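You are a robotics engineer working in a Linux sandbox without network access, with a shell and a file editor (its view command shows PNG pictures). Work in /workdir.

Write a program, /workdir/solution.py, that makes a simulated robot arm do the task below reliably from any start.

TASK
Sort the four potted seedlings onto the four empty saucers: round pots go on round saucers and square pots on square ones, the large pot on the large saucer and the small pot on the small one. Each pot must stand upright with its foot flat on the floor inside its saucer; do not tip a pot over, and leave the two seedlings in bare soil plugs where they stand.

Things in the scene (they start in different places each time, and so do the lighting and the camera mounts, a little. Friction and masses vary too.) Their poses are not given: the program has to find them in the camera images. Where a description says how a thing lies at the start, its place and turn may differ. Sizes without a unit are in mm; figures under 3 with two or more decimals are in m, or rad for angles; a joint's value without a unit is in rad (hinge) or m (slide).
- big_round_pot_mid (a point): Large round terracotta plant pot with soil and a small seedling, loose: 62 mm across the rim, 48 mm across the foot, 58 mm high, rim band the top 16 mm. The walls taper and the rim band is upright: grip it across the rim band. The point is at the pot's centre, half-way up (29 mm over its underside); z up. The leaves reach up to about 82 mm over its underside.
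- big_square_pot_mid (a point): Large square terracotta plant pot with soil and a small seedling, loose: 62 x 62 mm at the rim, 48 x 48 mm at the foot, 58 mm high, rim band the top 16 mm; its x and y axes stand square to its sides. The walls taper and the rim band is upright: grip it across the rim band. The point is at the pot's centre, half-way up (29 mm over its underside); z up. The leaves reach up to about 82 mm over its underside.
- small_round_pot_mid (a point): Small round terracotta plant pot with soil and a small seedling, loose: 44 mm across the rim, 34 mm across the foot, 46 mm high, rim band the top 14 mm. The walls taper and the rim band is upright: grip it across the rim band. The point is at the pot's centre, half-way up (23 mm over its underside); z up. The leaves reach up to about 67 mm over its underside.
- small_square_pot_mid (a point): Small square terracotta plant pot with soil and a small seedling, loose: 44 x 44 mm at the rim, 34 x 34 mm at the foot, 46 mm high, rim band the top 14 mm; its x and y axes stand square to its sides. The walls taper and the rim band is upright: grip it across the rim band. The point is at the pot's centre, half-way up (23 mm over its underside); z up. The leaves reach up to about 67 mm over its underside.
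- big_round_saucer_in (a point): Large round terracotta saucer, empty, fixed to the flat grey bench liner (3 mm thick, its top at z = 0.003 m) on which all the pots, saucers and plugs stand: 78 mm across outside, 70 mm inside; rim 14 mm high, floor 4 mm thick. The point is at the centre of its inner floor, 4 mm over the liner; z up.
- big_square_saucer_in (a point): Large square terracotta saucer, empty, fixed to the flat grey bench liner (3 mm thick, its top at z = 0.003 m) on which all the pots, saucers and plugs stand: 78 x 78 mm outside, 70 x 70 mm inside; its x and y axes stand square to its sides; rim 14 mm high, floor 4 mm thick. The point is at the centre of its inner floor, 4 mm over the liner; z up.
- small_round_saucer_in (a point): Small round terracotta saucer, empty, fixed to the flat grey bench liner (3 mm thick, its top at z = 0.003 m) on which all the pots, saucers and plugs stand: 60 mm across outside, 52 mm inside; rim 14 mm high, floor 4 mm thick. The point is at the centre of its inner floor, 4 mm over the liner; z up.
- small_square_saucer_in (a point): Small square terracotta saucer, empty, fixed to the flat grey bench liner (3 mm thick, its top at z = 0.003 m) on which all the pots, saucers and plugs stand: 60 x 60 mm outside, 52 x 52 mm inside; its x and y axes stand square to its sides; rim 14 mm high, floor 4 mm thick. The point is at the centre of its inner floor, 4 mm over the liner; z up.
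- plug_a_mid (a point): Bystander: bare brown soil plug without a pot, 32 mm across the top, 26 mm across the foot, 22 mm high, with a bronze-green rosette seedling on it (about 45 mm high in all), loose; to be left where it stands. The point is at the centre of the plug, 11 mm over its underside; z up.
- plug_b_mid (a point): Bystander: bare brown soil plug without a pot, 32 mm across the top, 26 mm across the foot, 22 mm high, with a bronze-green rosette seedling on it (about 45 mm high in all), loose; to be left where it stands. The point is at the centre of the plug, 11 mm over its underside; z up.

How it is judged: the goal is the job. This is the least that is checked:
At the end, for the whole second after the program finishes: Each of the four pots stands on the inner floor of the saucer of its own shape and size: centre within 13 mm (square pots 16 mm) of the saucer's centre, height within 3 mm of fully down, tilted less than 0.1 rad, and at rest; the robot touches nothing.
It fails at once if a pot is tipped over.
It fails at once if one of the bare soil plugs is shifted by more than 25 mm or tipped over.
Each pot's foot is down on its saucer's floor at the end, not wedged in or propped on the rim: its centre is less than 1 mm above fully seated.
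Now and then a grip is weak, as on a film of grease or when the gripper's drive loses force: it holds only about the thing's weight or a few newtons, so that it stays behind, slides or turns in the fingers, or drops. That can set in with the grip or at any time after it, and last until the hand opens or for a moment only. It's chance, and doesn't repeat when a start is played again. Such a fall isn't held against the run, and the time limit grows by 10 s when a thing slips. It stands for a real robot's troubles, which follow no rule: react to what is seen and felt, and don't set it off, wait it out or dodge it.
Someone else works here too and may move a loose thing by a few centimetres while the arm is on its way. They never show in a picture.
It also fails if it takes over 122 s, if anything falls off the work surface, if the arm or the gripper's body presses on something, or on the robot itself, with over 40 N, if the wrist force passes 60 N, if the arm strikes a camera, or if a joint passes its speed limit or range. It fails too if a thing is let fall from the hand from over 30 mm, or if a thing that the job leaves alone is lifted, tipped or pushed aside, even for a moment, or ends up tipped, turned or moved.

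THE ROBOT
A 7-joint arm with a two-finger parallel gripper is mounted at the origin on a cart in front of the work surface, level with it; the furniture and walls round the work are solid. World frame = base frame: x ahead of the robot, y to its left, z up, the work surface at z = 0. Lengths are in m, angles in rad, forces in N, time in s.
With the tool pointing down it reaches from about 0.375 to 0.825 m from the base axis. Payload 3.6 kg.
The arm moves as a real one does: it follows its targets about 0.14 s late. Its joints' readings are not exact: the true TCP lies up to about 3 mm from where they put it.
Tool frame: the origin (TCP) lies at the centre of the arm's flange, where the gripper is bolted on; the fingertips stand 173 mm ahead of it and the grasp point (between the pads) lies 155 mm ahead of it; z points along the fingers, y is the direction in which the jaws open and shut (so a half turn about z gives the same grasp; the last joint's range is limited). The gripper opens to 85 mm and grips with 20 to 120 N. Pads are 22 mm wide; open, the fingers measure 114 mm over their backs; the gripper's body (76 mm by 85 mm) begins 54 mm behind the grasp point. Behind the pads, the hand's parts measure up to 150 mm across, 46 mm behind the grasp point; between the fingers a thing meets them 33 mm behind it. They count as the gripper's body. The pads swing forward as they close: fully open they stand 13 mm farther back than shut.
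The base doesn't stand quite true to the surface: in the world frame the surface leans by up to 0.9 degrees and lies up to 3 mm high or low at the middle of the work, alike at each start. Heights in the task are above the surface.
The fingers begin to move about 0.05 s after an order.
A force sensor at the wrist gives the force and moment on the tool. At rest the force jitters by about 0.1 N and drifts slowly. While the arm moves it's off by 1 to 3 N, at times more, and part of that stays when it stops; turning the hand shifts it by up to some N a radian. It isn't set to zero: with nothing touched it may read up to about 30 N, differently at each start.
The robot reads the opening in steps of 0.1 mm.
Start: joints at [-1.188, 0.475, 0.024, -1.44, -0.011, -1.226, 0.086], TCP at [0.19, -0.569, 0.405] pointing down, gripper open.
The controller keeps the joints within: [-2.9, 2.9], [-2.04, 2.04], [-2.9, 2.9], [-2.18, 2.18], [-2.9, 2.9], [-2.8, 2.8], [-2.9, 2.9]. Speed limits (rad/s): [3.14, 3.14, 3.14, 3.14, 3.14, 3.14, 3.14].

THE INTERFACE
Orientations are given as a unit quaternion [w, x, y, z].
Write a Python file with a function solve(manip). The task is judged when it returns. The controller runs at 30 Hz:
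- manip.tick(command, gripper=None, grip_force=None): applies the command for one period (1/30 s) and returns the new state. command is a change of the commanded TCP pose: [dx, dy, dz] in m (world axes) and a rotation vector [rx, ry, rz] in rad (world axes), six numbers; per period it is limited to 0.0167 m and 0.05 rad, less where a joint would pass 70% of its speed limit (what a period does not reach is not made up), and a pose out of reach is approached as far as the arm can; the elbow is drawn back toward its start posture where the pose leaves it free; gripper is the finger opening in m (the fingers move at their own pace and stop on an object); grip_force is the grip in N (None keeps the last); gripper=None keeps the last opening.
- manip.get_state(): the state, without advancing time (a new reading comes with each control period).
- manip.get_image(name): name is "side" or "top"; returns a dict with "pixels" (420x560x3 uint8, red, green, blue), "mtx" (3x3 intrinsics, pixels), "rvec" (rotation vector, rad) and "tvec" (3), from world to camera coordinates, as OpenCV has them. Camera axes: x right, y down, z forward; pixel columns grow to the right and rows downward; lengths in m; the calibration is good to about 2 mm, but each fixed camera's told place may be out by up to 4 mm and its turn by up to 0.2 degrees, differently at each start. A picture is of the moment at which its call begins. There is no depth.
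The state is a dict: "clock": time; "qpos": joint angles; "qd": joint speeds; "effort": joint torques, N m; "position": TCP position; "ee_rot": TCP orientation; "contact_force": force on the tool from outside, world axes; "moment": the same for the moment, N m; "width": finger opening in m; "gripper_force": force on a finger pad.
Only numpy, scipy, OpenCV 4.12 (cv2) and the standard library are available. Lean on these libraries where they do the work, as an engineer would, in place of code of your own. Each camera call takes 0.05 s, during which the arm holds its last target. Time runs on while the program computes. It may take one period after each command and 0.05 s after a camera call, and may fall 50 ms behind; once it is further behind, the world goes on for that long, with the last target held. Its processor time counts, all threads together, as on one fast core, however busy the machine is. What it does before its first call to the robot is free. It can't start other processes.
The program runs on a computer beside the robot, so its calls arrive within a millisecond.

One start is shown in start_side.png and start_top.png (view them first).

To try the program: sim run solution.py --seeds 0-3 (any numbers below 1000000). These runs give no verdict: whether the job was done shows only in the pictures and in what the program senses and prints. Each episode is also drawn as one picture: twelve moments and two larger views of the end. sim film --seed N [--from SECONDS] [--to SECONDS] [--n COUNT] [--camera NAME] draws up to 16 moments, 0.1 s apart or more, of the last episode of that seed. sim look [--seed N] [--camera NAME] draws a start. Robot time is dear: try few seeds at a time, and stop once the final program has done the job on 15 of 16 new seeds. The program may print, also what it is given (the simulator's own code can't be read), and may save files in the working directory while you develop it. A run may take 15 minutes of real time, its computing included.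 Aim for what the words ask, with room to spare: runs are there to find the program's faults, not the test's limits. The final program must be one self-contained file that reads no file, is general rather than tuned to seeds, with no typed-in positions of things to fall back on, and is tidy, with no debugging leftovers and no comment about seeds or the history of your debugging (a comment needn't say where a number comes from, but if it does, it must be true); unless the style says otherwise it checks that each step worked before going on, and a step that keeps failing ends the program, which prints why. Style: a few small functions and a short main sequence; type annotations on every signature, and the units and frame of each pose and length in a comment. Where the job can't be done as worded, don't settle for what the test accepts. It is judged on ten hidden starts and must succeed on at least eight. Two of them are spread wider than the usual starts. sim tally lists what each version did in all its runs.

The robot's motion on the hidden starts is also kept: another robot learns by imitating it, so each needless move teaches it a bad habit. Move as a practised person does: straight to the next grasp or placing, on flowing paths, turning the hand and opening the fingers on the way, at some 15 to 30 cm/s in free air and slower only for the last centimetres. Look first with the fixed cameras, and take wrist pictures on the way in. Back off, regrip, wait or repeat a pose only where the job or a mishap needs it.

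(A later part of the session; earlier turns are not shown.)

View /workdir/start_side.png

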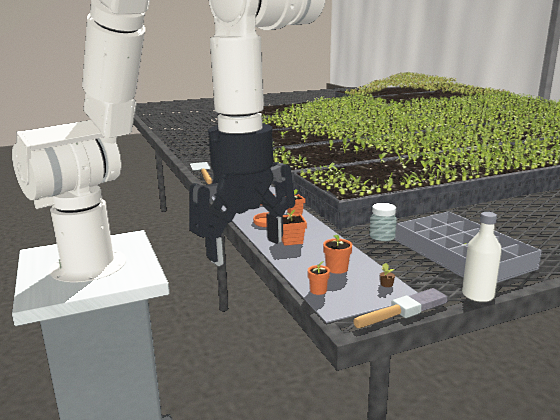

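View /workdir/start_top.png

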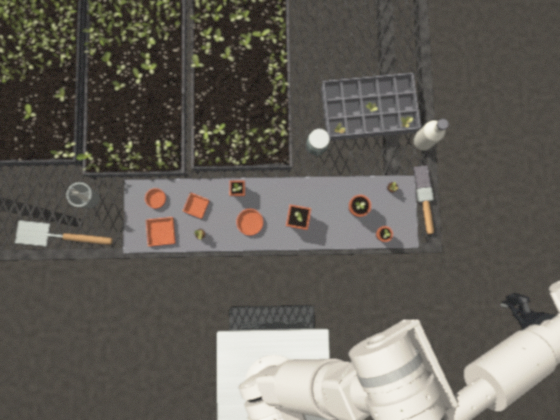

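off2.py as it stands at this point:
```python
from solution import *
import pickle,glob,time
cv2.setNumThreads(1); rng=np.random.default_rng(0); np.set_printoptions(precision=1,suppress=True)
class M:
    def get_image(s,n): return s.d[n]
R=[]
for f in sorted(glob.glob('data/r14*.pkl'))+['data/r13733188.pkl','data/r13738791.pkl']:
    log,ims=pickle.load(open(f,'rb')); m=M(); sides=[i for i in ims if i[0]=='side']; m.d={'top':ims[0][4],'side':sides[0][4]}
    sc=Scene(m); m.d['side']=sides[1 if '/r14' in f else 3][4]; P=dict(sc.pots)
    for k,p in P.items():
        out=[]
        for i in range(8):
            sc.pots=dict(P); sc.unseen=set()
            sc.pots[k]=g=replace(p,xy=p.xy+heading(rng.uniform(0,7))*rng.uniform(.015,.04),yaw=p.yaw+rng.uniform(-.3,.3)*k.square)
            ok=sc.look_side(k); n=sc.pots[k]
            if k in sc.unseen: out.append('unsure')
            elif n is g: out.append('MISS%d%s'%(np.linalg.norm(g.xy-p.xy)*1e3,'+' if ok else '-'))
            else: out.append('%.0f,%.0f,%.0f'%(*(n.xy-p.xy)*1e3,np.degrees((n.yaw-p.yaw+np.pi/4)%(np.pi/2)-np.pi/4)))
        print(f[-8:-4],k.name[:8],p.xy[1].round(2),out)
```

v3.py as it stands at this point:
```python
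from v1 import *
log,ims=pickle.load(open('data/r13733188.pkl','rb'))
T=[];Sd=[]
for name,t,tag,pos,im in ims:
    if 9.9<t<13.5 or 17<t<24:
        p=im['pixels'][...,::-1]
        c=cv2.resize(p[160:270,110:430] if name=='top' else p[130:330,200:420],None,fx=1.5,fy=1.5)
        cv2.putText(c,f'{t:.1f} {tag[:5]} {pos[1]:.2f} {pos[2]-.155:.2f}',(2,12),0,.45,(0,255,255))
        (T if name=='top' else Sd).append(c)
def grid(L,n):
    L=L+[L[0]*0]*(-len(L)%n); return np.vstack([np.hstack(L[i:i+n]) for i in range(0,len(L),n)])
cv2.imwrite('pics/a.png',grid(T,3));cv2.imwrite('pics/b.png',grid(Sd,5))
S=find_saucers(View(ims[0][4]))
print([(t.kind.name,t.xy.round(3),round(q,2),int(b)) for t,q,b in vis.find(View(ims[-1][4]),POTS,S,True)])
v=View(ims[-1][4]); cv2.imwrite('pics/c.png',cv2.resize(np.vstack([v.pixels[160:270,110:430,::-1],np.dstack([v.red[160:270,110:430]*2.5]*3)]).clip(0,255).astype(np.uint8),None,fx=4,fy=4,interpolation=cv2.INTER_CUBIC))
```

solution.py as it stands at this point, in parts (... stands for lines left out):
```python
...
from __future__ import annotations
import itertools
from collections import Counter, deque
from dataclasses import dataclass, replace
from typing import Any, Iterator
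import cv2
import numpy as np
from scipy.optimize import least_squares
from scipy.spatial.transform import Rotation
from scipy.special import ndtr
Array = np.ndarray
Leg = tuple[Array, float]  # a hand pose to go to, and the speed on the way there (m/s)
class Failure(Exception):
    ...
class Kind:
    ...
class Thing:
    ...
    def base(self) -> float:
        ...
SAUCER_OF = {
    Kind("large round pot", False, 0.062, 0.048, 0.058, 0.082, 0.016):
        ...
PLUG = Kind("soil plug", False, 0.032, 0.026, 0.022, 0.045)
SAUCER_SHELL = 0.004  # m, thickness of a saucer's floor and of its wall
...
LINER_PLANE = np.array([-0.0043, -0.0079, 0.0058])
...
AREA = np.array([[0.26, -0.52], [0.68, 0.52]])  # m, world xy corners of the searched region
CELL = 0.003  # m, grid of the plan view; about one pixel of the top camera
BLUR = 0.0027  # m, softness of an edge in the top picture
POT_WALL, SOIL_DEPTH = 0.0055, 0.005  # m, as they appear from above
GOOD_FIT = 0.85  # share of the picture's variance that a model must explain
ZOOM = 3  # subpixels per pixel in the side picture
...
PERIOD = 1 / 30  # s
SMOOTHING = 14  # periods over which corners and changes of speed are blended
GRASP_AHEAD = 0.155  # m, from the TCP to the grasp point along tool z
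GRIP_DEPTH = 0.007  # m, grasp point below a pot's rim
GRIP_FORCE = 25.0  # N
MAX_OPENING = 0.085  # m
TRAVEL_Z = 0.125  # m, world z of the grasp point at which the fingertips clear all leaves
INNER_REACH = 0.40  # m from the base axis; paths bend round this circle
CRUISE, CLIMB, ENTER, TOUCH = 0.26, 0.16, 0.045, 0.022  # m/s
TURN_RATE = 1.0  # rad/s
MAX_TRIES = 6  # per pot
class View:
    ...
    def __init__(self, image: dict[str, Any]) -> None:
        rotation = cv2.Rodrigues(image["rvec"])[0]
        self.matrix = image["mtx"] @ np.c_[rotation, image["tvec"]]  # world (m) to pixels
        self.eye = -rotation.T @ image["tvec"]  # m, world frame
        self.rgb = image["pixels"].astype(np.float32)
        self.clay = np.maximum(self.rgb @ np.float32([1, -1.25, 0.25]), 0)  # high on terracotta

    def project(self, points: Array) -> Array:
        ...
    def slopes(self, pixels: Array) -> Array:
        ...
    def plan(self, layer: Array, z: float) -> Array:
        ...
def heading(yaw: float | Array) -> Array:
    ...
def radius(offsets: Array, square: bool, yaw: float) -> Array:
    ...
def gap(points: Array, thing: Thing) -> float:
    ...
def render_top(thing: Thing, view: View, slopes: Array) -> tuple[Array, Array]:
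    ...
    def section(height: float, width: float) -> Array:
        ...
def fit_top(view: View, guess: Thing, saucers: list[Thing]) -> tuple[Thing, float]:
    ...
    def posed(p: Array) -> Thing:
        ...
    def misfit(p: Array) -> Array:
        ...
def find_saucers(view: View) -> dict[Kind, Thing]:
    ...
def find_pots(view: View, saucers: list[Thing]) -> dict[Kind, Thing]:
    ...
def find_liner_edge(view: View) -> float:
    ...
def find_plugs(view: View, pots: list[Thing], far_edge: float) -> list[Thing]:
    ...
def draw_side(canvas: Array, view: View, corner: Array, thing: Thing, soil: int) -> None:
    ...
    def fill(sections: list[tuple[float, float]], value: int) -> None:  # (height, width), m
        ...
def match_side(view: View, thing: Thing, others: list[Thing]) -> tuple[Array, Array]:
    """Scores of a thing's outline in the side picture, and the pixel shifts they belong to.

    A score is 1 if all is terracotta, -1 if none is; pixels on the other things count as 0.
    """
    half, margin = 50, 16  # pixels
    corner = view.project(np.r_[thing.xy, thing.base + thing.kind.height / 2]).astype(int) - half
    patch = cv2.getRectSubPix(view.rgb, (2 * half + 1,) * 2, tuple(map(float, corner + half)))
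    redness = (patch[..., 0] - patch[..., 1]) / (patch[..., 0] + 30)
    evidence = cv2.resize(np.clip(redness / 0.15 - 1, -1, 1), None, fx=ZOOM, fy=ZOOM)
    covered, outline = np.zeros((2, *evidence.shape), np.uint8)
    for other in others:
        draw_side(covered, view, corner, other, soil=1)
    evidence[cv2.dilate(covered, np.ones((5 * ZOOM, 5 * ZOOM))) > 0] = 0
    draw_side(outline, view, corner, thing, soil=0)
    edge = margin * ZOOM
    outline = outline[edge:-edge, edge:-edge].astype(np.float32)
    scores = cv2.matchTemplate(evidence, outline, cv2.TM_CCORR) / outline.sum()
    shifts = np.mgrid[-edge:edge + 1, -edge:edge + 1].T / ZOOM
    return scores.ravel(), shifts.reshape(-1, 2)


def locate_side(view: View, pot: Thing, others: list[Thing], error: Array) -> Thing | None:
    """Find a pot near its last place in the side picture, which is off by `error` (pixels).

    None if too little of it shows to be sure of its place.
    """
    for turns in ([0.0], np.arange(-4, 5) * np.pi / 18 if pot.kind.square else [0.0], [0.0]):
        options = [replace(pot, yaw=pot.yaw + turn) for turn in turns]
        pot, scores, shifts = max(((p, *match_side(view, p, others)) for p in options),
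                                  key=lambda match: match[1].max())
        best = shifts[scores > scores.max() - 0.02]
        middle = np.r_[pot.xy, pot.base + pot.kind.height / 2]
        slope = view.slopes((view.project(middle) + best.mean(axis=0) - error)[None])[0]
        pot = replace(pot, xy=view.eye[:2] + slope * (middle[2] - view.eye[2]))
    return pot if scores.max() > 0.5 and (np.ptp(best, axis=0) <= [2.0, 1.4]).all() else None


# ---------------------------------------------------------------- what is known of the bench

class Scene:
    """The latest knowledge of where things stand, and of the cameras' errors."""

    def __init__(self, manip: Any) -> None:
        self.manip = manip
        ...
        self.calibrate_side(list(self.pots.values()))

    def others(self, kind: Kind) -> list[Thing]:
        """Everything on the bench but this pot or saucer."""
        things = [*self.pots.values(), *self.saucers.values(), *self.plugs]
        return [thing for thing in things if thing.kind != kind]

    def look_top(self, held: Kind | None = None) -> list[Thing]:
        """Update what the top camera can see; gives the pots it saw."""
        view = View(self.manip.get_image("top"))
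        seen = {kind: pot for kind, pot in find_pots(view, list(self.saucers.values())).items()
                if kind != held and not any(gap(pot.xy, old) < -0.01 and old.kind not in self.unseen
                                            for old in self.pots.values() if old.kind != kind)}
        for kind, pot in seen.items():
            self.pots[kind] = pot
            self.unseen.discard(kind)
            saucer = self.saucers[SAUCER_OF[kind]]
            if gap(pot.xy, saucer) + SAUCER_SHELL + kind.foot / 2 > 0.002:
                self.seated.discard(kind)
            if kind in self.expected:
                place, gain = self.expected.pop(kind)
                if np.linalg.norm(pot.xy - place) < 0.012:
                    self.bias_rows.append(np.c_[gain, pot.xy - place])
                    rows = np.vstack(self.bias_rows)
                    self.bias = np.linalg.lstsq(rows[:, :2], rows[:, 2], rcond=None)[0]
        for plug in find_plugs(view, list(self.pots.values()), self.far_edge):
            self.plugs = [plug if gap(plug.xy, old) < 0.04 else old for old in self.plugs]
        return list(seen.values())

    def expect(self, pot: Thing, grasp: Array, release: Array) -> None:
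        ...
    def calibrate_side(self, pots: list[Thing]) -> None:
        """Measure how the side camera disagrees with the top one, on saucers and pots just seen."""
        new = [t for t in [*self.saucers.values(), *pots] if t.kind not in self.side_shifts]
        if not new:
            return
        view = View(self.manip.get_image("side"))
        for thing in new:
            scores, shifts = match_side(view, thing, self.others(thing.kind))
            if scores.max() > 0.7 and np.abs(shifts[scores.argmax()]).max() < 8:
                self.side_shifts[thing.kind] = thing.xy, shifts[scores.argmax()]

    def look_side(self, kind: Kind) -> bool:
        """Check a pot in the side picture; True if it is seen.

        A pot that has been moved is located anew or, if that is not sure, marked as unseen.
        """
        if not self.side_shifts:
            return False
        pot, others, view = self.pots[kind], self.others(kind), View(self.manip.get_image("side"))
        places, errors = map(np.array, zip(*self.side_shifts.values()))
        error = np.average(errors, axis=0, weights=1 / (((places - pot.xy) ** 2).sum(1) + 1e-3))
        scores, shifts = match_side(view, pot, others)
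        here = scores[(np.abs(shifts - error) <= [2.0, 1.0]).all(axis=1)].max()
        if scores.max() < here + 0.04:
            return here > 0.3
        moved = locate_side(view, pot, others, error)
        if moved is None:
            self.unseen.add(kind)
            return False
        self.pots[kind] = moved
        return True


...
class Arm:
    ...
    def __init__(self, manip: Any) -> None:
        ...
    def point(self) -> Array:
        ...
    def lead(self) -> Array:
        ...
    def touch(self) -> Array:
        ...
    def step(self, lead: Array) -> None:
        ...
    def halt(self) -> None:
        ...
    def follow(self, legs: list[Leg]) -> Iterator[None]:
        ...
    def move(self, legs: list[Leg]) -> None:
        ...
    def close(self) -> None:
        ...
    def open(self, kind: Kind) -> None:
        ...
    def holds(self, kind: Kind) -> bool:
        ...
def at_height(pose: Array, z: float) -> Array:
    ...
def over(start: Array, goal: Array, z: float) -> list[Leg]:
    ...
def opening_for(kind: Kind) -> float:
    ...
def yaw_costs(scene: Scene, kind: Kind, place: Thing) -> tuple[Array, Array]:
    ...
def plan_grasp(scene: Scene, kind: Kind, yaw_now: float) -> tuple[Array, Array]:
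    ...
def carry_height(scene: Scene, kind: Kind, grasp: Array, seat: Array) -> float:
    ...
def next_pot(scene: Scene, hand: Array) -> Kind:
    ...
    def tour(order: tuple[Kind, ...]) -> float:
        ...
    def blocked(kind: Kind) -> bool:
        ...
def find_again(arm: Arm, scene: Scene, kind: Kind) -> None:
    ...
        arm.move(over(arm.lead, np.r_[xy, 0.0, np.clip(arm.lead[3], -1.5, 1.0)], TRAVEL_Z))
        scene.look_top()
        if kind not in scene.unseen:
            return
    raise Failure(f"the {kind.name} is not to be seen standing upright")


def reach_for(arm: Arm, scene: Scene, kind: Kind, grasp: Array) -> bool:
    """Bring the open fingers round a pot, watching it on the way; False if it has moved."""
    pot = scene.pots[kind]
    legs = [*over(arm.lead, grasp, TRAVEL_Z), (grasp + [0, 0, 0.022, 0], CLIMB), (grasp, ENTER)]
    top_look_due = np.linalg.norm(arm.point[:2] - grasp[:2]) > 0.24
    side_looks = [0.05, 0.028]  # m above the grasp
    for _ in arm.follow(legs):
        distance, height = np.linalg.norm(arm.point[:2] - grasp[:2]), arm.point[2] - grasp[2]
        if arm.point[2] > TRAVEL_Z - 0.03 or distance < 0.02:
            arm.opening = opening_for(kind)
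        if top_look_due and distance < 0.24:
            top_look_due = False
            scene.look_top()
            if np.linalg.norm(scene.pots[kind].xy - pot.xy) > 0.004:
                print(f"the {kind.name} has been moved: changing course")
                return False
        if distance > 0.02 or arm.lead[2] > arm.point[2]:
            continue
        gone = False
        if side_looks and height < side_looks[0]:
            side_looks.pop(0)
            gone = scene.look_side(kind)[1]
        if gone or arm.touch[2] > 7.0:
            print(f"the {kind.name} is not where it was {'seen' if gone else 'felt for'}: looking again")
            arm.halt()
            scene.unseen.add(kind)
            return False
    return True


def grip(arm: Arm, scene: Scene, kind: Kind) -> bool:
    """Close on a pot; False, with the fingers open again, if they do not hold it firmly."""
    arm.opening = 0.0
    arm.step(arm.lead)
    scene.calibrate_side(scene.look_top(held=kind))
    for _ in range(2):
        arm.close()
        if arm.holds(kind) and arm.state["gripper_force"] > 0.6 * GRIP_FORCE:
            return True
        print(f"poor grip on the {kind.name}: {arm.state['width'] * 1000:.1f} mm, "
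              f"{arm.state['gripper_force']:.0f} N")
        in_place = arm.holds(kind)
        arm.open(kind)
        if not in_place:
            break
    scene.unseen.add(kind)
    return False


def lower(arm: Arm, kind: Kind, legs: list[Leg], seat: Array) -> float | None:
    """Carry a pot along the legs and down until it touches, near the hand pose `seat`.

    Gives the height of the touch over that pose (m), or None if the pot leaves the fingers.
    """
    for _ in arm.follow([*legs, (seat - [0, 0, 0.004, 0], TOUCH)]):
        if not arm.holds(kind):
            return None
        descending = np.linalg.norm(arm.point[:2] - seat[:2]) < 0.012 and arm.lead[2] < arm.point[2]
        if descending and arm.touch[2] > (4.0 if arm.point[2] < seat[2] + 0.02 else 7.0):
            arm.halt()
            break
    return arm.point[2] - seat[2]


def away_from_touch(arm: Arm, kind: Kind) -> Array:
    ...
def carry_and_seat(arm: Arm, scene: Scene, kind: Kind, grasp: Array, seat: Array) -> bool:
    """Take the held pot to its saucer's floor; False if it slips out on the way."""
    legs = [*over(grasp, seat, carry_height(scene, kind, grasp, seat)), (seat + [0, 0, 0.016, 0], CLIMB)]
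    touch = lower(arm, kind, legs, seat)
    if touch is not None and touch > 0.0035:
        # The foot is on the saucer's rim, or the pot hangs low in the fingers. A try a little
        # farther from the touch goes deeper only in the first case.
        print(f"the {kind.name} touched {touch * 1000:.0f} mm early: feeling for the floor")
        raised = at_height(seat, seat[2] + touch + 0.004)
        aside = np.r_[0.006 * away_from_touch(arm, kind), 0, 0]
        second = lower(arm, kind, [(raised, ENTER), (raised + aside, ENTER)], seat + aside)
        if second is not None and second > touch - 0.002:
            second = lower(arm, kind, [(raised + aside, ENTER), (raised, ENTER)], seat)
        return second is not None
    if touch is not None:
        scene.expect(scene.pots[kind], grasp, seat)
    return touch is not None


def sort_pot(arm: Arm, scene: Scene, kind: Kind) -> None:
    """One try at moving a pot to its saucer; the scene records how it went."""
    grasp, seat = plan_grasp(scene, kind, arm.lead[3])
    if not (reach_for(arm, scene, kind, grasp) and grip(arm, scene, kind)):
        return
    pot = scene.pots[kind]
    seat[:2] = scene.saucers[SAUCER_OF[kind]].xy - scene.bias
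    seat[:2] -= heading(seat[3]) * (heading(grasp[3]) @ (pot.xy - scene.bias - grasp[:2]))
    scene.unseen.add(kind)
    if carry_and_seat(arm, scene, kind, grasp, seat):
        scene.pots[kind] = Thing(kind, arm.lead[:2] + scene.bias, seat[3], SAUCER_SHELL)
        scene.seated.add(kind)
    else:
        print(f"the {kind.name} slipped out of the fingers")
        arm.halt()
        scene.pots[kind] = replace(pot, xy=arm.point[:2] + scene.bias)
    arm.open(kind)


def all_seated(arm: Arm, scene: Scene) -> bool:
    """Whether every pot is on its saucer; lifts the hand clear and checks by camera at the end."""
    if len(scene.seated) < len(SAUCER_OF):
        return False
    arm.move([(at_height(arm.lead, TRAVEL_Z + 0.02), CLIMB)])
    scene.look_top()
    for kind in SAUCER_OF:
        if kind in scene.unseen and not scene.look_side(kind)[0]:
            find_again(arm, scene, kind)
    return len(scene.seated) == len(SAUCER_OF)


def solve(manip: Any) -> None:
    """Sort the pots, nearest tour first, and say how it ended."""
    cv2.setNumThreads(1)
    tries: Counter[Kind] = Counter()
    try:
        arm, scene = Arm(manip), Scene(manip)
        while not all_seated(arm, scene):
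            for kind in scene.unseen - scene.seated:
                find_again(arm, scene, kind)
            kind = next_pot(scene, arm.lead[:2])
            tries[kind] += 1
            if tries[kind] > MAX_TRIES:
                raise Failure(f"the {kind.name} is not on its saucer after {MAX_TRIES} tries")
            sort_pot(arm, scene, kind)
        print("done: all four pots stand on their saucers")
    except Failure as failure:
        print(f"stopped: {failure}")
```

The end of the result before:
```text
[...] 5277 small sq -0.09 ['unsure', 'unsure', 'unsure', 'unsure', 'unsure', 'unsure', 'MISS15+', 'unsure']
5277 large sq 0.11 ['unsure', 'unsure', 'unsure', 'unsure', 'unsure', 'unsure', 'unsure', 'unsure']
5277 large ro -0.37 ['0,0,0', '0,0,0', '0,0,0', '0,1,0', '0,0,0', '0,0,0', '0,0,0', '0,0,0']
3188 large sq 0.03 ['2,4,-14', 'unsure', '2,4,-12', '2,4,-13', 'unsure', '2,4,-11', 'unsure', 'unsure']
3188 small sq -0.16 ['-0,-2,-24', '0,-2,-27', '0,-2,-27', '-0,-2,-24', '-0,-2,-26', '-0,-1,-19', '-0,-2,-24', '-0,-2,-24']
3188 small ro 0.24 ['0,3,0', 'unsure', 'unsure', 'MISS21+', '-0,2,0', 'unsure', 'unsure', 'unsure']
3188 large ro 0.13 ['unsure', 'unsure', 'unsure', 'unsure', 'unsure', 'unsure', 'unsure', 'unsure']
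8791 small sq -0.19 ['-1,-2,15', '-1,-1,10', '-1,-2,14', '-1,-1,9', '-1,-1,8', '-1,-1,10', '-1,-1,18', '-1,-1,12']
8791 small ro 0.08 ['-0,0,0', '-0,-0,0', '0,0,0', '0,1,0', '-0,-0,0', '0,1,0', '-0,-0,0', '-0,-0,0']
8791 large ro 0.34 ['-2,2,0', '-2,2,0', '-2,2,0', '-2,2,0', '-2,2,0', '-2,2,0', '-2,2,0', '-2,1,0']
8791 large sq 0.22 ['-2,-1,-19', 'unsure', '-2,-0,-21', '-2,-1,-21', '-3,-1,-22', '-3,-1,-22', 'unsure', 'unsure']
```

```bash
cd /workdir; python3 - <<'E'
s=open('/workdir/solution.py').read()
s=s.replace("np.clip(redness / 0.15 - 1, -1, 1)","np.clip((redness - 0.2) / 0.15, -1, 1)")
s=s.replace('''cv2.TM_CCORR) / outline.sum()
''','''cv2.TM_CCORR) / area
''')
s=s.replace('''    scores = cv2.matchTemplate(evidence''','''    kind, scale = thing.kind, ZOOM * view.focal / np.linalg.norm(view.eye[:2] - thing.xy)
    area = kind.width * (kind.height + (0 if kind.band else 0.3 * kind.width)) * scale ** 2
    scores = cv2.matchTemplate(evidence''')
s=s.replace('''        self.eye = ''','''        self.focal = image["mtx"][0, 0]  # pixels
        self.eye = ''')
s=s.replace("[2.0, 1.0]).all","[1.7, 0.7]).all").replace("here + 0.04","here + 0.025")
s=s.replace('''    return pot if scores.max() > 0.5 and (np.ptp(best, axis=0) <= [2.0, 1.4]).all() else None''','''    global DBG; DBG=(scores.max(),np.ptp(best,axis=0))
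    return pot if scores.max() > 0.3 else None''')
open('/workdir/solution.py','w').write(s)
s=open('/workdir/off2.py').read()
s=s.replace("sc=Scene(m); m.d['side']=sides[1 if '/r14' in f else 3][4];","sc=Scene(m); m.d['side']=sides[1 if '/r14' in f else 3][4]; sc.calibrate_side([]);")
s=s.replace("print(f[-8:-4],k.name[:8],p.xy[1].round(2),out)","sc.pots=dict(P); sc.unseen=set(); ok=sc.look_side(k); import solution; print(f[-8:-4],k.name[:8],p.xy[1].round(2),'still',ok and sc.pots[k] is p,round(float(solution.DBG[0]),2),solution.DBG[1],*out)")
open('/workdir/off2.py','w').write(s)
E
OMP_NUM_THREADS=1 python3 off2.py
```

```text
2753 small sq 0.14 still True 0.36 [1.3 1.3] 1,2,-26 1,3,-26 1,4,-29 1,2,-27 1,2,-22 0,2,-19 1,2,-26 1,3,-25
2753 large ro 0.34 still False 0.13 [2.7 1.3] unsure unsure unsure unsure unsure unsure unsure unsure
2753 large sq 0.06 still True 0.74 [1.3 1.3] 1,-0,10 1,0,5 1,-0,8 1,-0,5 1,-0,6 1,-0,6 1,-0,5 1,-0,5
2753 small ro 0.22 still False 0.23 [1.3 0.7] unsure unsure unsure unsure unsure unsure unsure unsure
6579 small ro -0.26 still True 0.55 [1. 1.] 1,2,0 0,3,0 1,3,0 1,2,0 1,3,0 1,3,0 1,3,0 1,3,0
6579 small sq 0.2 still True 0.76 [0.7 1. ] -2,7,-24 -4,6,-29 -3,6,-23 -1,8,22 -1,8,23 -1,7,24 -1,7,22 -1,8,18
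6579 large ro -0.36 still True 0.6 [1.3 1. ] 1,0,0 1,0,0 1,0,0 1,-0,0 1,0,0 1,0,0 1,0,0 1,0,0
6579 large sq -0.04 still True 0.62 [1.3 1.7] 1,6,15 1,6,9 1,7,6 1,7,9 1,7,8 1,6,9 1,7,12 1,7,11
6952 large sq 0.35 still True 0.75 [1.  0.7] -1,4,-3 -1,6,-1 -0,5,-6 -1,5,-0 -1,5,-4 -1,5,-2 -1,4,-5 -1,4,-4
6952 small sq -0.1 still True 0.8 [1.  0.7] 1,2,4 1,3,7 1,2,13 0,2,8 1,3,7 1,2,10 1,3,10 1,3,7
6952 large ro 0.22 still True 0.54 [1.3 1. ] 0,6,0 0,5,0 0,5,0 -0,4,0 0,6,0 -0,5,0 0,6,0 0,6,0
6952 small ro 0.09 still True 0.48 [1. 1.] -1,4,0 -1,3,0 -1,4,0 -1,4,0 -1,4,0 -1,3,0 -1,4,0 -1,4,0
5650 small sq -0.39 still True 0.63 [1.7 1.3] 2,2,6 2,2,8 2,2,17 2,2,11 2,2,4 2,2,11 2,2,7 2,2,6
5650 small ro -0.26 still False 0.06 [1.3 1.3] unsure unsure unsure unsure unsure unsure unsure unsure
5650 large ro 0.1 still True 0.37 [1.3 1. ] 2,-1,0 2,-1,0 2,-1,0 1,-1,0 2,-1,0 2,-0,0 2,-1,0 2,-1,0
5650 large sq 0.38 still True 0.93 [0.7 0.7] 3,7,-11 3,7,-7 3,7,-14 4,7,-4 3,7,-5 3,7,-5 3,7,-6 3,7,-12
3748 large sq 0.34 still True 0.52 [1. 1.] 0,-2,6 1,-2,6 0,-3,7 1,-3,-1 2,-2,-3 0,-3,5 1,-2,4 1,-3,1
3748 small sq -0.23 still True 0.82 [0.7 1. ] 0,1,6 0,0,13 1,1,10 0,0,5 0,0,10 1,0,11 1,0,7 0,0,14
3748 small ro 0.25 still True 0.64 [0.7 1. ] 1,0,0 1,0,0 1,0,0 1,-0,0 1,1,0 1,0,0 1,0,0 1,0,0
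3748 large ro 0.23 still True 0.57 [1. 1.] -0,2,0 -1,2,0 -1,2,0 -1,2,0 -1,3,0 -0,3,0 -0,2,0 -1,2,0
5277 small ro 0.38 still False 0.57 [1. 1.] MISS29- MISS30- MISS24- MISS23- MISS30- MISS29- MISS36- MISS38-
5277 small sq -0.09 still False 0.57 [1. 1.] MISS27- MISS37- MISS27- MISS21- MISS34- MISS22- MISS15- MISS30-
5277 large sq 0.11 still False 0.57 [1. 1.] MISS27- MISS35- MISS19- MISS19- MISS22- MISS33- MISS33- MISS26-
5277 large ro -0.37 still False 0.57 [1. 1.] MISS20- MISS36- MISS29- MISS19- MISS16- MISS35- MISS26- MISS20-
3188 large sq 0.03 still True 0.51 [1.3 1.3] 2,8,-4 2,8,-4 1,9,-2 2,8,-3 2,8,-5 1,8,-1 2,8,-3 2,8,-8
3188 small sq -0.16 still True 0.69 [1.3 1. ] 2,4,-14 2,4,-7 1,4,-7 2,4,-4 2,4,-6 2,4,-9 2,4,-14 2,4,-4
3188 small ro 0.24 still True 0.38 [1. 1.] 2,7,0 2,7,0 2,8,0 MISS21+ 2,8,0 2,9,0 2,9,0 2,8,0
3188 large ro 0.13 still False 0.09 [2.  5.7] unsure unsure unsure unsure unsure unsure unsure unsure
8791 small sq -0.19 still True 0.73 [1. 1.] -1,-1,5 -1,-1,10 -0,0,4 -1,-1,9 -1,-1,8 -1,-1,10 -1,-1,8 -0,0,2
8791 small ro 0.08 still True 0.57 [1.  1.3] -0,7,0 -0,7,0 -0,8,0 -0,7,0 -0,7,0 -0,7,0 0,8,0 -0,7,0
8791 large ro 0.34 still True 0.73 [1. 1.] -2,8,0 -2,8,0 -2,7,0 -2,8,0 -2,8,0 -2,8,0 -2,8,0 -2,8,0
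8791 large sq 0.22 still True 0.89 [1.3 1. ] -1,5,-9 -2,4,-8 -1,6,-1 -1,5,-1 -2,5,-12 -1,5,-12 -1,5,-7 -1,5,-6
```

```bash
cd /workdir; cat > v5.py <<'E'
import solution as S
from solution import *
import pickle,glob
S.ZOOM=Z=9
rows=[]
for f in ['data/r14173748.pkl','data/r14146952.pkl','data/r13738791.pkl','data/r14185277.pkl']:
    log,ims=pickle.load(open(f,'rb')); v=View(ims[0][4]); sa=list(find_saucers(v).values()); po=list(find_pots(v,sa).values()); A=sa+po
    v=View([i for i in ims if i[0]=='side'][1 if 'r14' in f else 3][4]); row=[];row2=[]
    for t in po+sa[:1]:
        sc,sh=match_side(v,t,[o for o in A if o is not t]); sh=sh[sc.argmax()]
        c=v.project(np.r_[t.xy,t.base+t.kind.height/2]).astype(int)-18+sh.round().astype(int)
        p=cv2.resize(v.rgb[c[1]:c[1]+37,c[0]:c[0]+37],None,fx=Z,fy=Z)
        e=np.clip(((p[...,0]-p[...,1])/(p[...,0]+30))*500,0,255)
        m=np.zeros(p.shape[:2],np.uint8); draw_side(m,v,c-sh,t,0)
        o=np.dstack([e]*3).astype(np.uint8); cv2.drawContours(o,cv2.findContours(m,cv2.RETR_LIST,1)[0],-1,(0,0,255))
        cv2.putText(o,f'{sc.max():.2f} {sh.round(1)}',(2,14),0,.5,(0,255,255)); row.append(o)
    rows.append(np.hstack(row))
cv2.imwrite('pics/a.png',np.vstack(rows))
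E
python3 v5.py
```

View /workdir/pics/a.png

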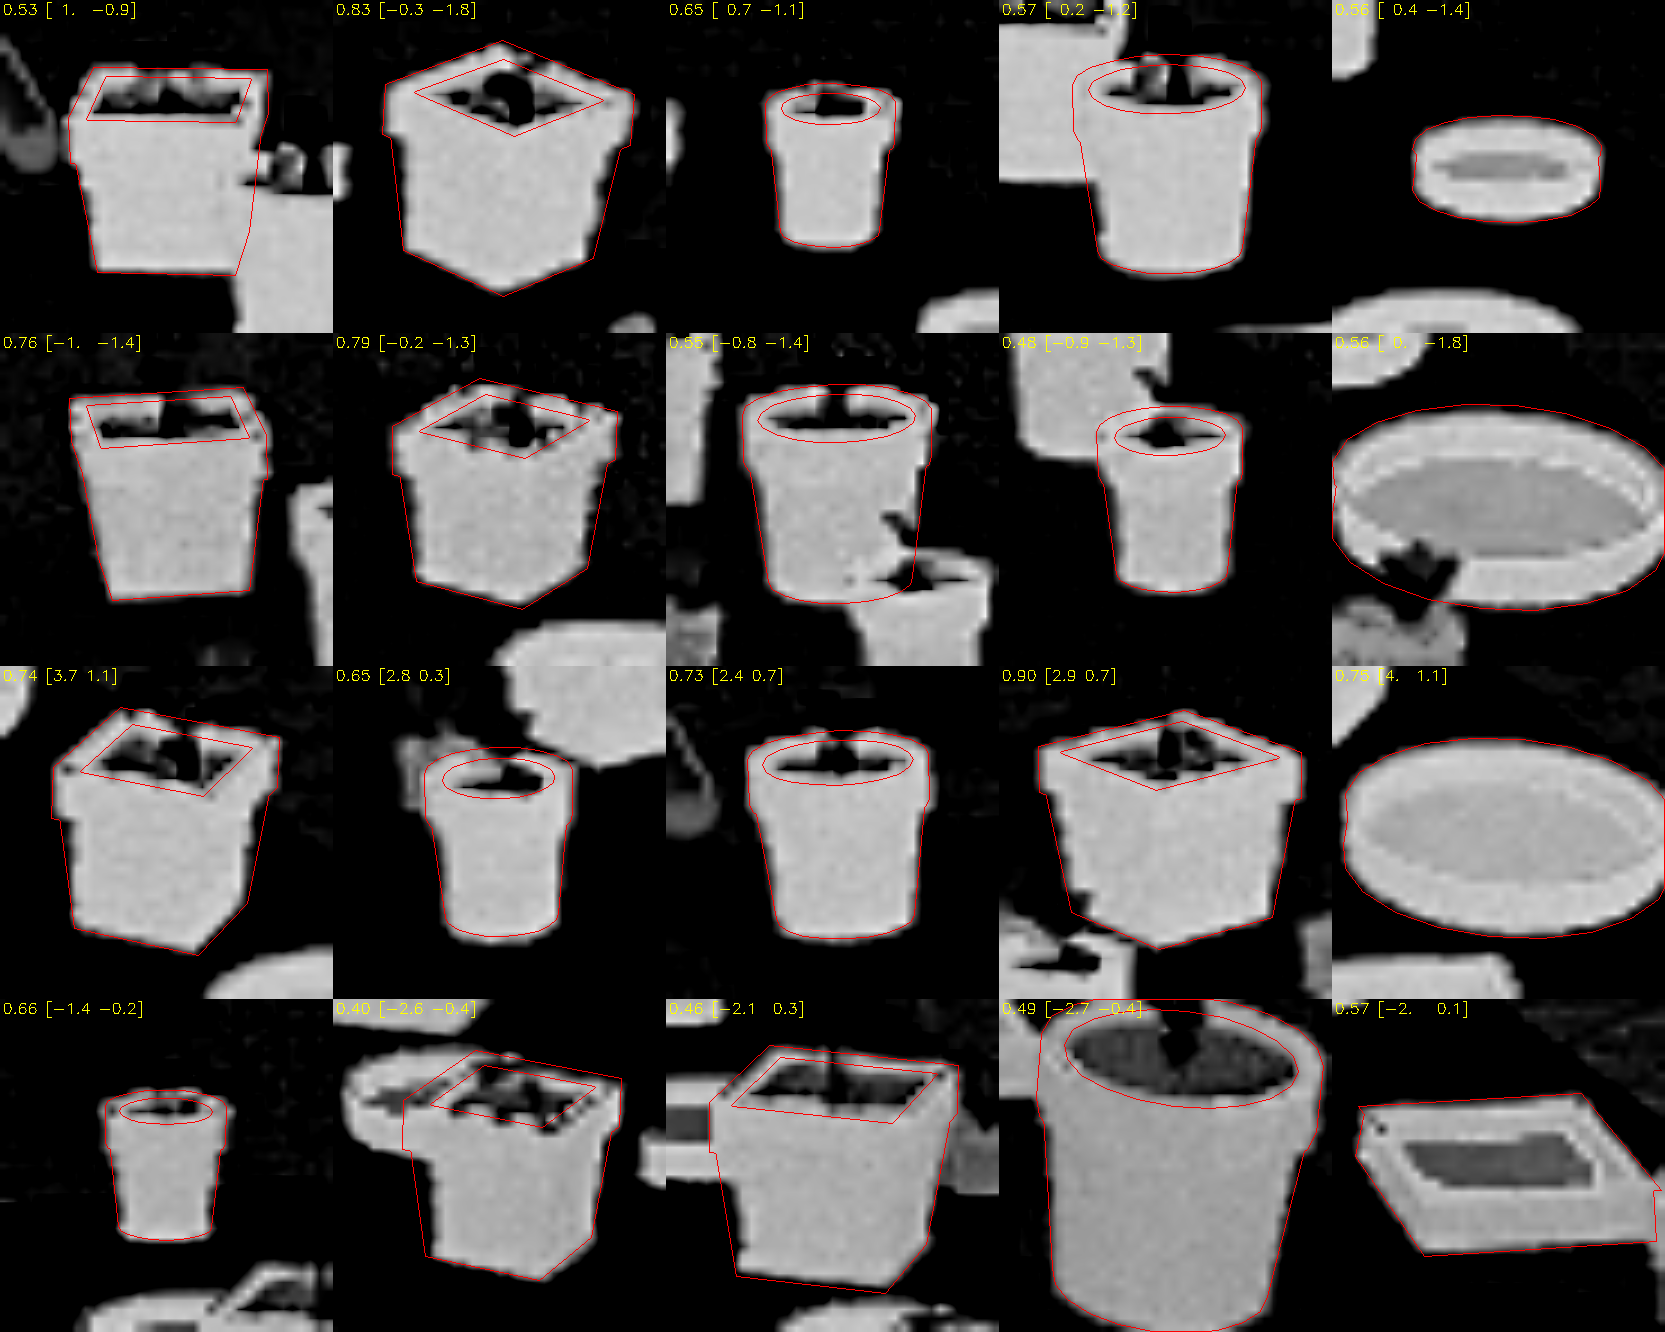

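```bash
cd /workdir; python3 - <<'E'
s=open('/workdir/solution.py').read()
s=s.replace("np.clip((redness - 0.2) / 0.15, -1, 1)","np.clip((redness - 0.16) / 0.12, -1, 1)")
s=s.replace("cv2.TM_CCORR) / area","cv2.TM_CCORR) / outline.sum()")
s=''.join(l for l in s.splitlines(True) if 'view.focal' not in l and 'self.focal' not in l and not l.startswith('    area = '))
s=s.replace("scores.max() > 0.7 and","scores.max() > 0.62 and")
a=s.index("    for turns in");b=s.index("# ---------------------------------------------------------------- what is known")
s=s[:a]+'''    for _ in range(2):
        scores, shifts = match_side(view, pot, others)
        middle = np.r_[pot.xy, pot.base + pot.kind.height / 2]
        pixels = view.project(middle) + shifts[scores > scores.max() - 0.015] - error
        places = view.eye[:2] + view.slopes(pixels) * (middle[2] - view.eye[2])
        pot = replace(pot, xy=places.mean(axis=0))
    global DBG; DBG=(scores.max(),np.ptp(places,axis=0)*1e3)
    return pot if scores.max() > 0.45 and np.ptp(places, axis=0).max() < 0.014 else None


'''+s[b:]
open('/workdir/solution.py','w').write(s)
E
sed -i 's/,yaw=p.yaw+rng.uniform(-.3,.3)\*k.square//; s/sc.calibrate_side(\[\]);/sc.calibrate_side([]); print(len(sc.side_shifts));/' off2.py; OMP_NUM_THREADS=1 python3 off2.py
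```

```text
3
2753 small sq 0.14 still True 0.35 [4.4 8. ] unsure unsure unsure unsure unsure unsure unsure unsure
2753 large ro 0.34 still False 0.23 [ 7.6 11.3] unsure MISS25- unsure unsure unsure unsure unsure unsure
2753 large sq 0.06 still True 0.75 [4.7 7.8] -1,-2,0 -1,-2,0 -1,-2,0 -1,-2,0 -1,-2,0 -1,-2,0 -1,-2,0 -1,-2,0
2753 small ro 0.22 still True 0.31 [3.4 6.2] unsure unsure unsure unsure unsure unsure unsure unsure
5
6579 small ro -0.26 still True 0.76 [2.4 4.3] -1,0,0 -1,-0,0 -1,0,0 -1,0,0 -1,0,0 -0,0,0 -1,0,0 -1,-0,0
6579 small sq 0.2 still True 0.69 [4.2 9. ] 0,-0,0 1,0,0 0,-1,0 0,0,0 0,0,0 0,0,0 0,0,0 0,1,0
6579 large ro -0.36 still True 0.88 [2.8 2.7] -0,-1,0 -0,-1,0 -1,-1,0 -1,-1,0 -1,-1,0 -1,-2,0 -0,-1,0 -1,-1,0
6579 large sq -0.04 still True 0.61 [4.9 8.7] 1,3,0 1,3,0 1,2,0 1,3,0 1,2,0 1,2,0 1,2,0 1,3,0
5
6952 large sq 0.35 still True 0.85 [2.1 4.3] -2,1,0 -1,3,0 -2,3,0 -2,1,0 -2,1,0 -1,2,0 -1,2,0 -1,3,0
6952 small sq -0.1 still True 0.77 [3.5 4.5] 1,1,0 1,2,0 1,1,0 1,2,0 0,2,0 1,2,0 0,2,0 0,2,0
6952 large ro 0.22 still True 0.69 [3.1 6.3] -1,3,0 -1,2,0 -1,2,0 -1,2,0 -1,2,0 -1,2,0 -1,2,0 -1,2,0
6952 small ro 0.09 still True 0.62 [2.9 7.4] -1,1,0 -2,1,0 -2,1,0 -2,1,0 -1,1,0 -1,1,0 -1,1,0 -1,1,0
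5
5650 small sq -0.39 still True 0.66 [3.1 3.9] 0,1,0 0,1,0 1,1,0 0,0,0 -0,0,0 0,1,0 0,1,0 -0,0,0
5650 small ro -0.26 still False 0.12 [3.3 4.7] unsure unsure unsure unsure unsure unsure unsure unsure
5650 large ro 0.1 still True 0.48 [3.6 6.1] -1,-5,0 -0,-5,0 -0,-5,0 -0,-5,0 -0,-4,0 -0,-5,0 -0,-4,0 -0,-5,0
5650 large sq 0.38 still True 0.82 [3.5 7.5] 1,1,0 1,1,0 1,1,0 1,1,0 2,2,0 1,1,0 1,1,0 1,2,0
5
3748 large sq 0.34 still True 0.56 [ 3.1 10.2] 1,-4,0 1,-3,0 1,-4,0 1,-4,0 1,-4,0 1,-4,0 1,-4,0 1,-4,0
3748 small sq -0.23 still True 0.77 [3.3 3.7] 1,1,0 1,1,0 1,1,0 1,1,0 0,1,0 1,1,0 1,1,0 1,1,0
3748 small ro 0.25 still True 0.79 [2.1 3.4] 0,-2,0 -0,-2,0 -0,-2,0 0,-2,0 -0,-3,0 0,-2,0 -0,-3,0 -0,-3,0
3748 large ro 0.23 still True 0.71 [3.9 9.1] -1,1,0 -1,0,0 -1,-0,0 -1,-0,0 -1,1,0 -1,0,0 -1,0,0 -1,-0,0
2
5277 small ro 0.38 still True 0.8 [3.4 4.1] 3,1,0 2,0,0 3,1,0 3,1,0 3,1,0 3,0,0 3,1,0 3,0,0
5277 small sq -0.09 still True 0.41 [4.  6.3] unsure unsure unsure unsure unsure unsure unsure unsure
5277 large sq 0.11 still True 0.43 [6.5 9. ] unsure unsure unsure unsure unsure unsure unsure unsure
5277 large ro -0.37 still True 0.81 [3.  3.1] 0,1,0 0,1,0 -0,1,0 0,1,0 0,1,0 -0,1,0 0,1,0 0,1,0
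4
3188 large sq 0.03 still True 0.54 [3.6 7.8] -1,4,0 -0,4,0 -0,3,0 -0,4,0 0,4,0 -1,3,0 0,4,0 -0,4,0
3188 small sq -0.16 still True 0.7 [3.4 4.6] 0,1,0 0,0,0 0,1,0 0,1,0 0,0,0 0,1,0 -0,0,0 -0,0,0
3188 small ro 0.24 still True 0.49 [4.8 9.2] 0,2,0 0,3,0 0,3,0 0,2,0 0,3,0 0,2,0 1,3,0 0,3,0
3188 large ro 0.13 still False 0.13 [ 8.5 24.8] unsure unsure unsure unsure unsure unsure unsure unsure
6
8791 small sq -0.19 still True 0.77 [3.4 4.9] -0,-0,0 -0,-0,0 -0,-0,0 -0,-0,0 -0,-0,0 0,0,0 -0,-0,0 -0,0,0
8791 small ro 0.08 still True 0.72 [4.4 9.7] -0,0,0 -0,0,0 0,1,0 -0,0,0 -0,-0,0 -0,-0,0 -0,-0,0 0,-0,0
8791 large ro 0.34 still True 0.86 [3.  6.9] -2,2,0 -2,2,0 -2,2,0 -2,3,0 -2,2,0 -1,3,0 -2,2,0 -2,2,0
8791 large sq 0.22 still True 0.79 [4.2 9.1] -0,-1,0 -0,0,0 -1,1,0 -1,-0,0 -1,0,0 -1,0,0 -0,1,0 -1,-1,0
```

```bash
cd /workdir; python3 - <<'E'
s=open('/workdir/solution.py').read()
s=s.replace("    global DBG; DBG=(scores.max(),np.ptp(places,axis=0)*1e3)\n","")
a=s.index("def reach_for");b=s.index("def grip(")
s=s[:a]+'''def reach_for(arm: Arm, scene: Scene, kind: Kind, grasp: Array) -> bool:
    """Bring the open fingers round a pot, watching it on the way; False if it has been moved."""
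    pot = scene.pots[kind]
    legs = [*over(arm.lead, grasp, TRAVEL_Z), (grasp + [0, 0, 0.022, 0], CLIMB), (grasp, ENTER)]
    top_due = np.linalg.norm(arm.point[:2] - grasp[:2]) > 0.24  # nearer, the arm hides the pot
    early_due = late_due = True
    for _ in arm.follow(legs):
        distance, height = np.linalg.norm(arm.point[:2] - grasp[:2]), arm.point[2] - grasp[2]
        aloft = arm.point[2] > TRAVEL_Z - 0.025
        descending = distance < 0.02 and arm.lead[2] < arm.point[2]
        if aloft or distance < 0.02:
            arm.opening = opening_for(kind)
        if top_due and distance < 0.24:
            top_due = False
            scene.look_top()
        elif early_due and aloft and distance < 0.09:
            early_due = False
            scene.look_side(kind)
            scene.unseen.discard(kind)  # the hand may be in the way: the late look decides
        elif late_due and descending and height < 0.04:
            late_due = False
            scene.look_side(kind)
        if descending and arm.touch[2] > 6.0:
            scene.unseen.add(kind)
        if kind in scene.unseen or np.linalg.norm(scene.pots[kind].xy - pot.xy) > 0.004:
            print(f"the {kind.name} is not where it was: changing course")
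            if descending:
                arm.halt()
            return False
    return True


'''+s[b:]
s=s.replace("(4.0 if arm.point[2] < seat[2] + 0.02 else 7.0)","(3.0 if arm.point[2] < seat[2] + 0.014 else 6.0)")
s=s.replace("touch > 0.0035","touch > 0.003")
a=s.index("def sort_pot");b=s.index("def all_seated")
s=s[:a]+'''def sort_pot(arm: Arm, scene: Scene, kind: Kind) -> None:
    """One try at moving a pot to its saucer; the scene records how it went."""
    grasp, seat = plan_grasp(scene, kind, arm.lead[3])
    if not (reach_for(arm, scene, kind, grasp) and grip(arm, scene, kind)):
        return
    pot, saucer = scene.pots[kind], scene.saucers[SAUCER_OF[kind]]
    along_pads = heading(grasp[3]) @ (pot.xy - scene.bias - grasp[:2])  # m, the pot's offset
    seat[:2] = saucer.xy - scene.bias - along_pads * heading(seat[3])
    seat[2] += arm.point[2] - grasp[2]
    if carry_and_seat(arm, scene, kind, grasp, seat):
        scene.pots[kind] = Thing(kind, arm.lead[:2] + scene.bias, seat[3], SAUCER_SHELL)
        scene.seated.add(kind)
        scene.unseen.add(kind)
    else:
        print(f"the {kind.name} slipped out of the fingers")
        arm.halt()
        scene.pots[kind] = replace(pot, xy=grasp[:2] + scene.bias)
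        if np.linalg.norm(arm.point - grasp[:3]) > 0.045:  # it fell, rather than stayed behind
            scene.pots[kind] = replace(pot, xy=arm.point[:2] + scene.bias)
            scene.unseen.add(kind)
    arm.open(kind)


'''+s[b:]
s=s.replace("not scene.look_side(kind)[0]:","not scene.look_side(kind):")
s=s.replace('''            for kind in scene.unseen - scene.seated:
                find_again(arm, scene, kind)
''','''            while lost := scene.unseen - scene.seated:
                find_again(arm, scene, lost.pop())
''')
# one place decides whether a sighting contradicts "seated"
s=s.replace('''            self.pots[kind] = pot
            self.unseen.discard(kind)
            saucer = self.saucers[SAUCER_OF[kind]]
            if gap(pot.xy, saucer) + SAUCER_SHELL + kind.foot / 2 > 0.002:
                self.seated.discard(kind)
''','''            self.record(pot)
''')
s=s.replace('''        self.pots[kind] = moved
''','''        self.record(moved)
''')
s=s.replace('''    def look_top(''','''    def record(self, pot: Thing) -> None:
        """Take in a sighting; a pot whose foot is not inside its saucer's wall is not seated."""
        kind = pot.kind
        self.pots[kind] = pot
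        self.unseen.discard(kind)
        if gap(pot.xy, self.saucers[SAUCER_OF[kind]]) + SAUCER_SHELL + kind.foot / 2 > 0.002:
            self.seated.discard(kind)

    def look_top(''')
open('/workdir/solution.py','w').write(s)
E
cat >> wrap.txt <<'E'
_ls=_Scene.look_side
def _look(s,k):
    p=s.pots[k]; r=_ls(s,k)
    if not r or s.pots[k] is not p: print('    side',k.name,r,'unseen' if k in s.unseen else '',((s.pots[k].xy-p.xy)*1e3).round())
    return r
Scene.look_side=_look
E
cat solution.py wrap.txt > dev.py; sim run dev.py --seeds 8-15 | grep -v drawn
```

```text
seed 8: ran (29.94 s, 0.14 s of it while the program computed)
  peaks (forces smoothed over 0.04 s; joint_speed as a share of its limit): {'wrist_N': 10.17, 'joint_speed': 0.41}; upsets: ['big_round_pot was moved 16 mm at 2.2 s']
  printed:
    [6.7]     large square pot touch 0.3 F [-1.  0.  7.] grip 30 31 lift 89
    [7.5]     side small round pot False  [0. 0.]
    [8.5]     side small round pot False  [0. 0.]
    [12.8]     small round pot touch 0.0 F [0. 1. 9.] grip 26 26 lift 91
    [19.0]     large round pot touch -0.0 F [-0.  1.  7.] grip 27 28 lift 94
    [25.6]     small square pot touch 0.0 F [-0.  1.  9.] grip 26 27 lift 90
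    [26.8]     side small square pot False unseen [0. 0.]
    [28.6] done: all four pots stand on their saucers
    [28.6] log 14423309 bias [-0.4 -0.4] off [[-2.0, 0.0], [-1.0, 1.0], [-1.0, -1.0], [0.0, -1.0]] plugs 2
seed 9: ran (30.96 s, 0.11 s of it while the program computed)
  peaks (forces smoothed over 0.04 s; joint_speed as a share of its limit): {'wrist_N': 14.84, 'joint_speed': 0.32}; upsets: ['big_round_pot was moved 22 mm at 1.7 s']
  printed:
    [1.9]     side large round pot True  [-20. -12.]
    [1.9] the large round pot is not where it was: changing course
    [8.6]     large round pot touch -0.1 F [-0.  1.  4.] grip 28 28 lift 92
    [14.7]     small round pot touch 0.2 F [0. 1. 9.] grip 25 26 lift 73
    [15.5]     side small square pot False  [0. 0.]
    [17.0]     side small square pot False  [0. 0.]
    [20.9]     small square pot touch -0.0 F [0. 0. 6.] grip 26 28 lift 88
    [26.8]     large square pot touch 0.1 F [-1.  0.  6.] grip 28 30 lift 79
    [27.9]     side large square pot False unseen [0. 0.]
    [29.6] done: all four pots stand on their saucers
    [29.6] log 14429862 bias [5.2 2.1] off [[4.0, 5.0], [0.0, -2.0], [3.0, 4.0], [2.0, -1.0]] plugs 2
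seed 10: ran (25.37 s, 0.13 s of it while the program computed)
  peaks (forces smoothed over 0.04 s; joint_speed as a share of its limit): {'wrist_N': 14.73, 'joint_speed': 0.18}
  printed:
    [6.4]     small square pot touch 0.1 F [1. 0. 7.] grip 26 27 lift 74
    [12.8]     small round pot touch -0.1 F [-2.  1. 12.] grip 26 26 lift 88
    [17.7]     large square pot touch -0.0 F [-2.  1. 14.] grip 30 32 lift 44
    [22.9]     large round pot touch -0.1 F [-2. -0.  8.] grip 28 29 lift 45
    [24.0] done: all four pots stand on their saucers
    [24.0] log 14393460 bias [1.2 2.2] off ['?', [0.0, -1.0], [-0.0, -0.0], [3.0, 2.0]] plugs 2
seed 11: ran (27.36 s, 0.14 s of it while the program computed)
  peaks (forces smoothed over 0.04 s; joint_speed as a share of its limit): {'wrist_N': 10.9, 'joint_speed': 0.33}
  printed:
    [7.0]     small square pot touch -0.0 F [-0.  1.  9.] grip 26 27 lift 75
    [13.2]     small round pot touch 0.1 F [0. 0. 6.] grip 25 26 lift 88
    [19.0]     large round pot touch -0.0 F [-1.  0.  9.] grip 28 29 lift 47
    [24.9]     large square pot touch 0.2 F [ 0. -0.  5.] grip 30 32 lift 42
    [26.0] done: all four pots stand on their saucers
    [26.0] log 14413294 bias [-3.2 -1.2] off [[-4.0, -2.0], '?', [-2.0, -3.0], [1.0, -1.0]] plugs 2
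seed 12: ran (30.03 s, 0.1 s of it while the program computed)
  peaks (forces smoothed over 0.04 s; joint_speed as a share of its limit): {'wrist_N': 11.5, 'joint_speed': 0.24}
  printed:
    [2.1]     side small round pot False  [0. 0.]
    [2.8]     side small round pot False  [0. 0.]
    [5.8]     small round pot touch -0.0 F [-1.  1. 10.] grip 26 26 lift 42
    [12.2]     large square pot touch 0.1 F [-1.  2.  8.] grip 29 30 lift 53
    [18.3]     large round pot touch 0.2 F [-1.  1.  9.] grip 27 29 lift 73
    [25.8]     small square pot touch 0.1 F [1. 1. 9.] grip 26 27 lift 89
    [26.9]     side small square pot False unseen [0. 0.]
    [28.7] done: all four pots stand on their saucers
    [28.7] log 14437017 bias [0.3 2.7] off [[1.0, 0.0], [0.0, 1.0], [1.0, 0.0], [1.0, 2.0]] plugs 2
seed 13: ran (31.41 s, 0.09 s of it while the program computed)
  peaks (forces smoothed over 0.04 s; joint_speed as a share of its limit): {'wrist_N': 17.95, 'joint_speed': 0.39}; upsets: ['big_round_pot was moved 32 mm at 3.1 s']
  printed:
    [6.8]     small round pot touch -0.2 F [-0.  0.  4.] grip 25 26 lift 67
    [12.5]     large square pot touch 0.1 F [-0.  1.  5.] grip 29 30 lift 42
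    [14.0]     side large round pot False  [0. 0.]
    [14.7]     side large round pot False  [0. 0.]
    [18.8]     large round pot touch 3.2 F [-0.  1.  4.] grip 21 28 lift 75
    [18.8] the large round pot touched 3 mm early: feeling for the floor
    [20.2]     large round pot touch 2.5 F [ 1.  0. 10.] grip 21 29 lift 7
    [21.4]     large round pot touch 2.5 F [-1.  2. 18.] grip 28 30 lift 7
    [27.1]     small square pot touch -0.1 F [0. 0. 3.] grip 26 28 lift 70
    [28.3]     side small square pot False unseen [0. 0.]
    [30.1] done: all four pots stand on their saucers
    [30.1] log 14466080 bias [2.1 0.5] off [[2.0, -1.0], [2.0, -0.0], [2.0, 2.0], [0.0, -1.0]] plugs 2
seed 14: ran (29.48 s, 0.12 s of it while the program computed)
  peaks (forces smoothed over 0.04 s; joint_speed as a share of its limit): {'wrist_N': 20.38, 'joint_speed': 0.43}
  printed:
    [5.8]     small square pot touch 6.2 F [-4.  1. 13.] grip 6 35 lift 74
    [5.8] the small square pot touched 6 mm early: feeling for the floor
    [7.1]     small square pot touch 6.1 F [-6.  2. 21.] grip 33 36 lift 10
    [8.3]     small square pot touch 6.3 F [0. 0. 7.] grip 33 36 lift 10
    [13.5]     small round pot touch -1.3 F [-0. -0.  2.] grip 12 26 lift 77
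    [15.0]     side large round pot False  [0. 0.]
    [15.6]     side large round pot False  [0. 0.]
    [18.8]     large round pot touch -0.0 F [-1. -1.  9.] grip 27 29 lift 57
    [25.3]     large square pot touch 0.1 F [-0.  1.  5.] grip 29 31 lift 76
    [26.3]     side large square pot False unseen [0. 0.]
    [28.1] done: all four pots stand on their saucers
    [28.1] log 14464434 bias [-1.4  3.7] off [[1.0, -1.0], [0.0, 1.0], [-1.0, 5.0], [1.0, 5.0]] plugs 2
seed 15: ran (29.57 s, 0.09 s of it while the program computed)
  peaks (forces smoothed over 0.04 s; joint_speed as a share of its limit): {'wrist_N': 11.23, 'joint_speed': 0.2}
  printed:
    [7.2]     small round pot touch -0.1 F [ 0.  0. 10.] grip 26 26 lift 89
    [12.2]     large round pot touch -0.0 F [ 0. -0.  6.] grip 28 29 lift 42
    [18.8]     large square pot touch 0.2 F [-0.  2.  6.] grip 29 31 lift 75
    [19.9]     side small square pot False  [0. 0.]
    [20.8]     side small square pot False  [0. 0.]
    [25.3]     small square pot touch -0.4 F [-0.  0.  3.] grip 21 27 lift 91
    [26.5]     side small square pot False unseen [0. 0.]
    [28.2] done: all four pots stand on their saucers
    [28.2] log 14490617 bias [0.4 1. ] off [[1.0, 0.0], [-1.0, 0.0], [0.0, -1.0], [0.0, 0.0]] plugs 2
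8 run
```

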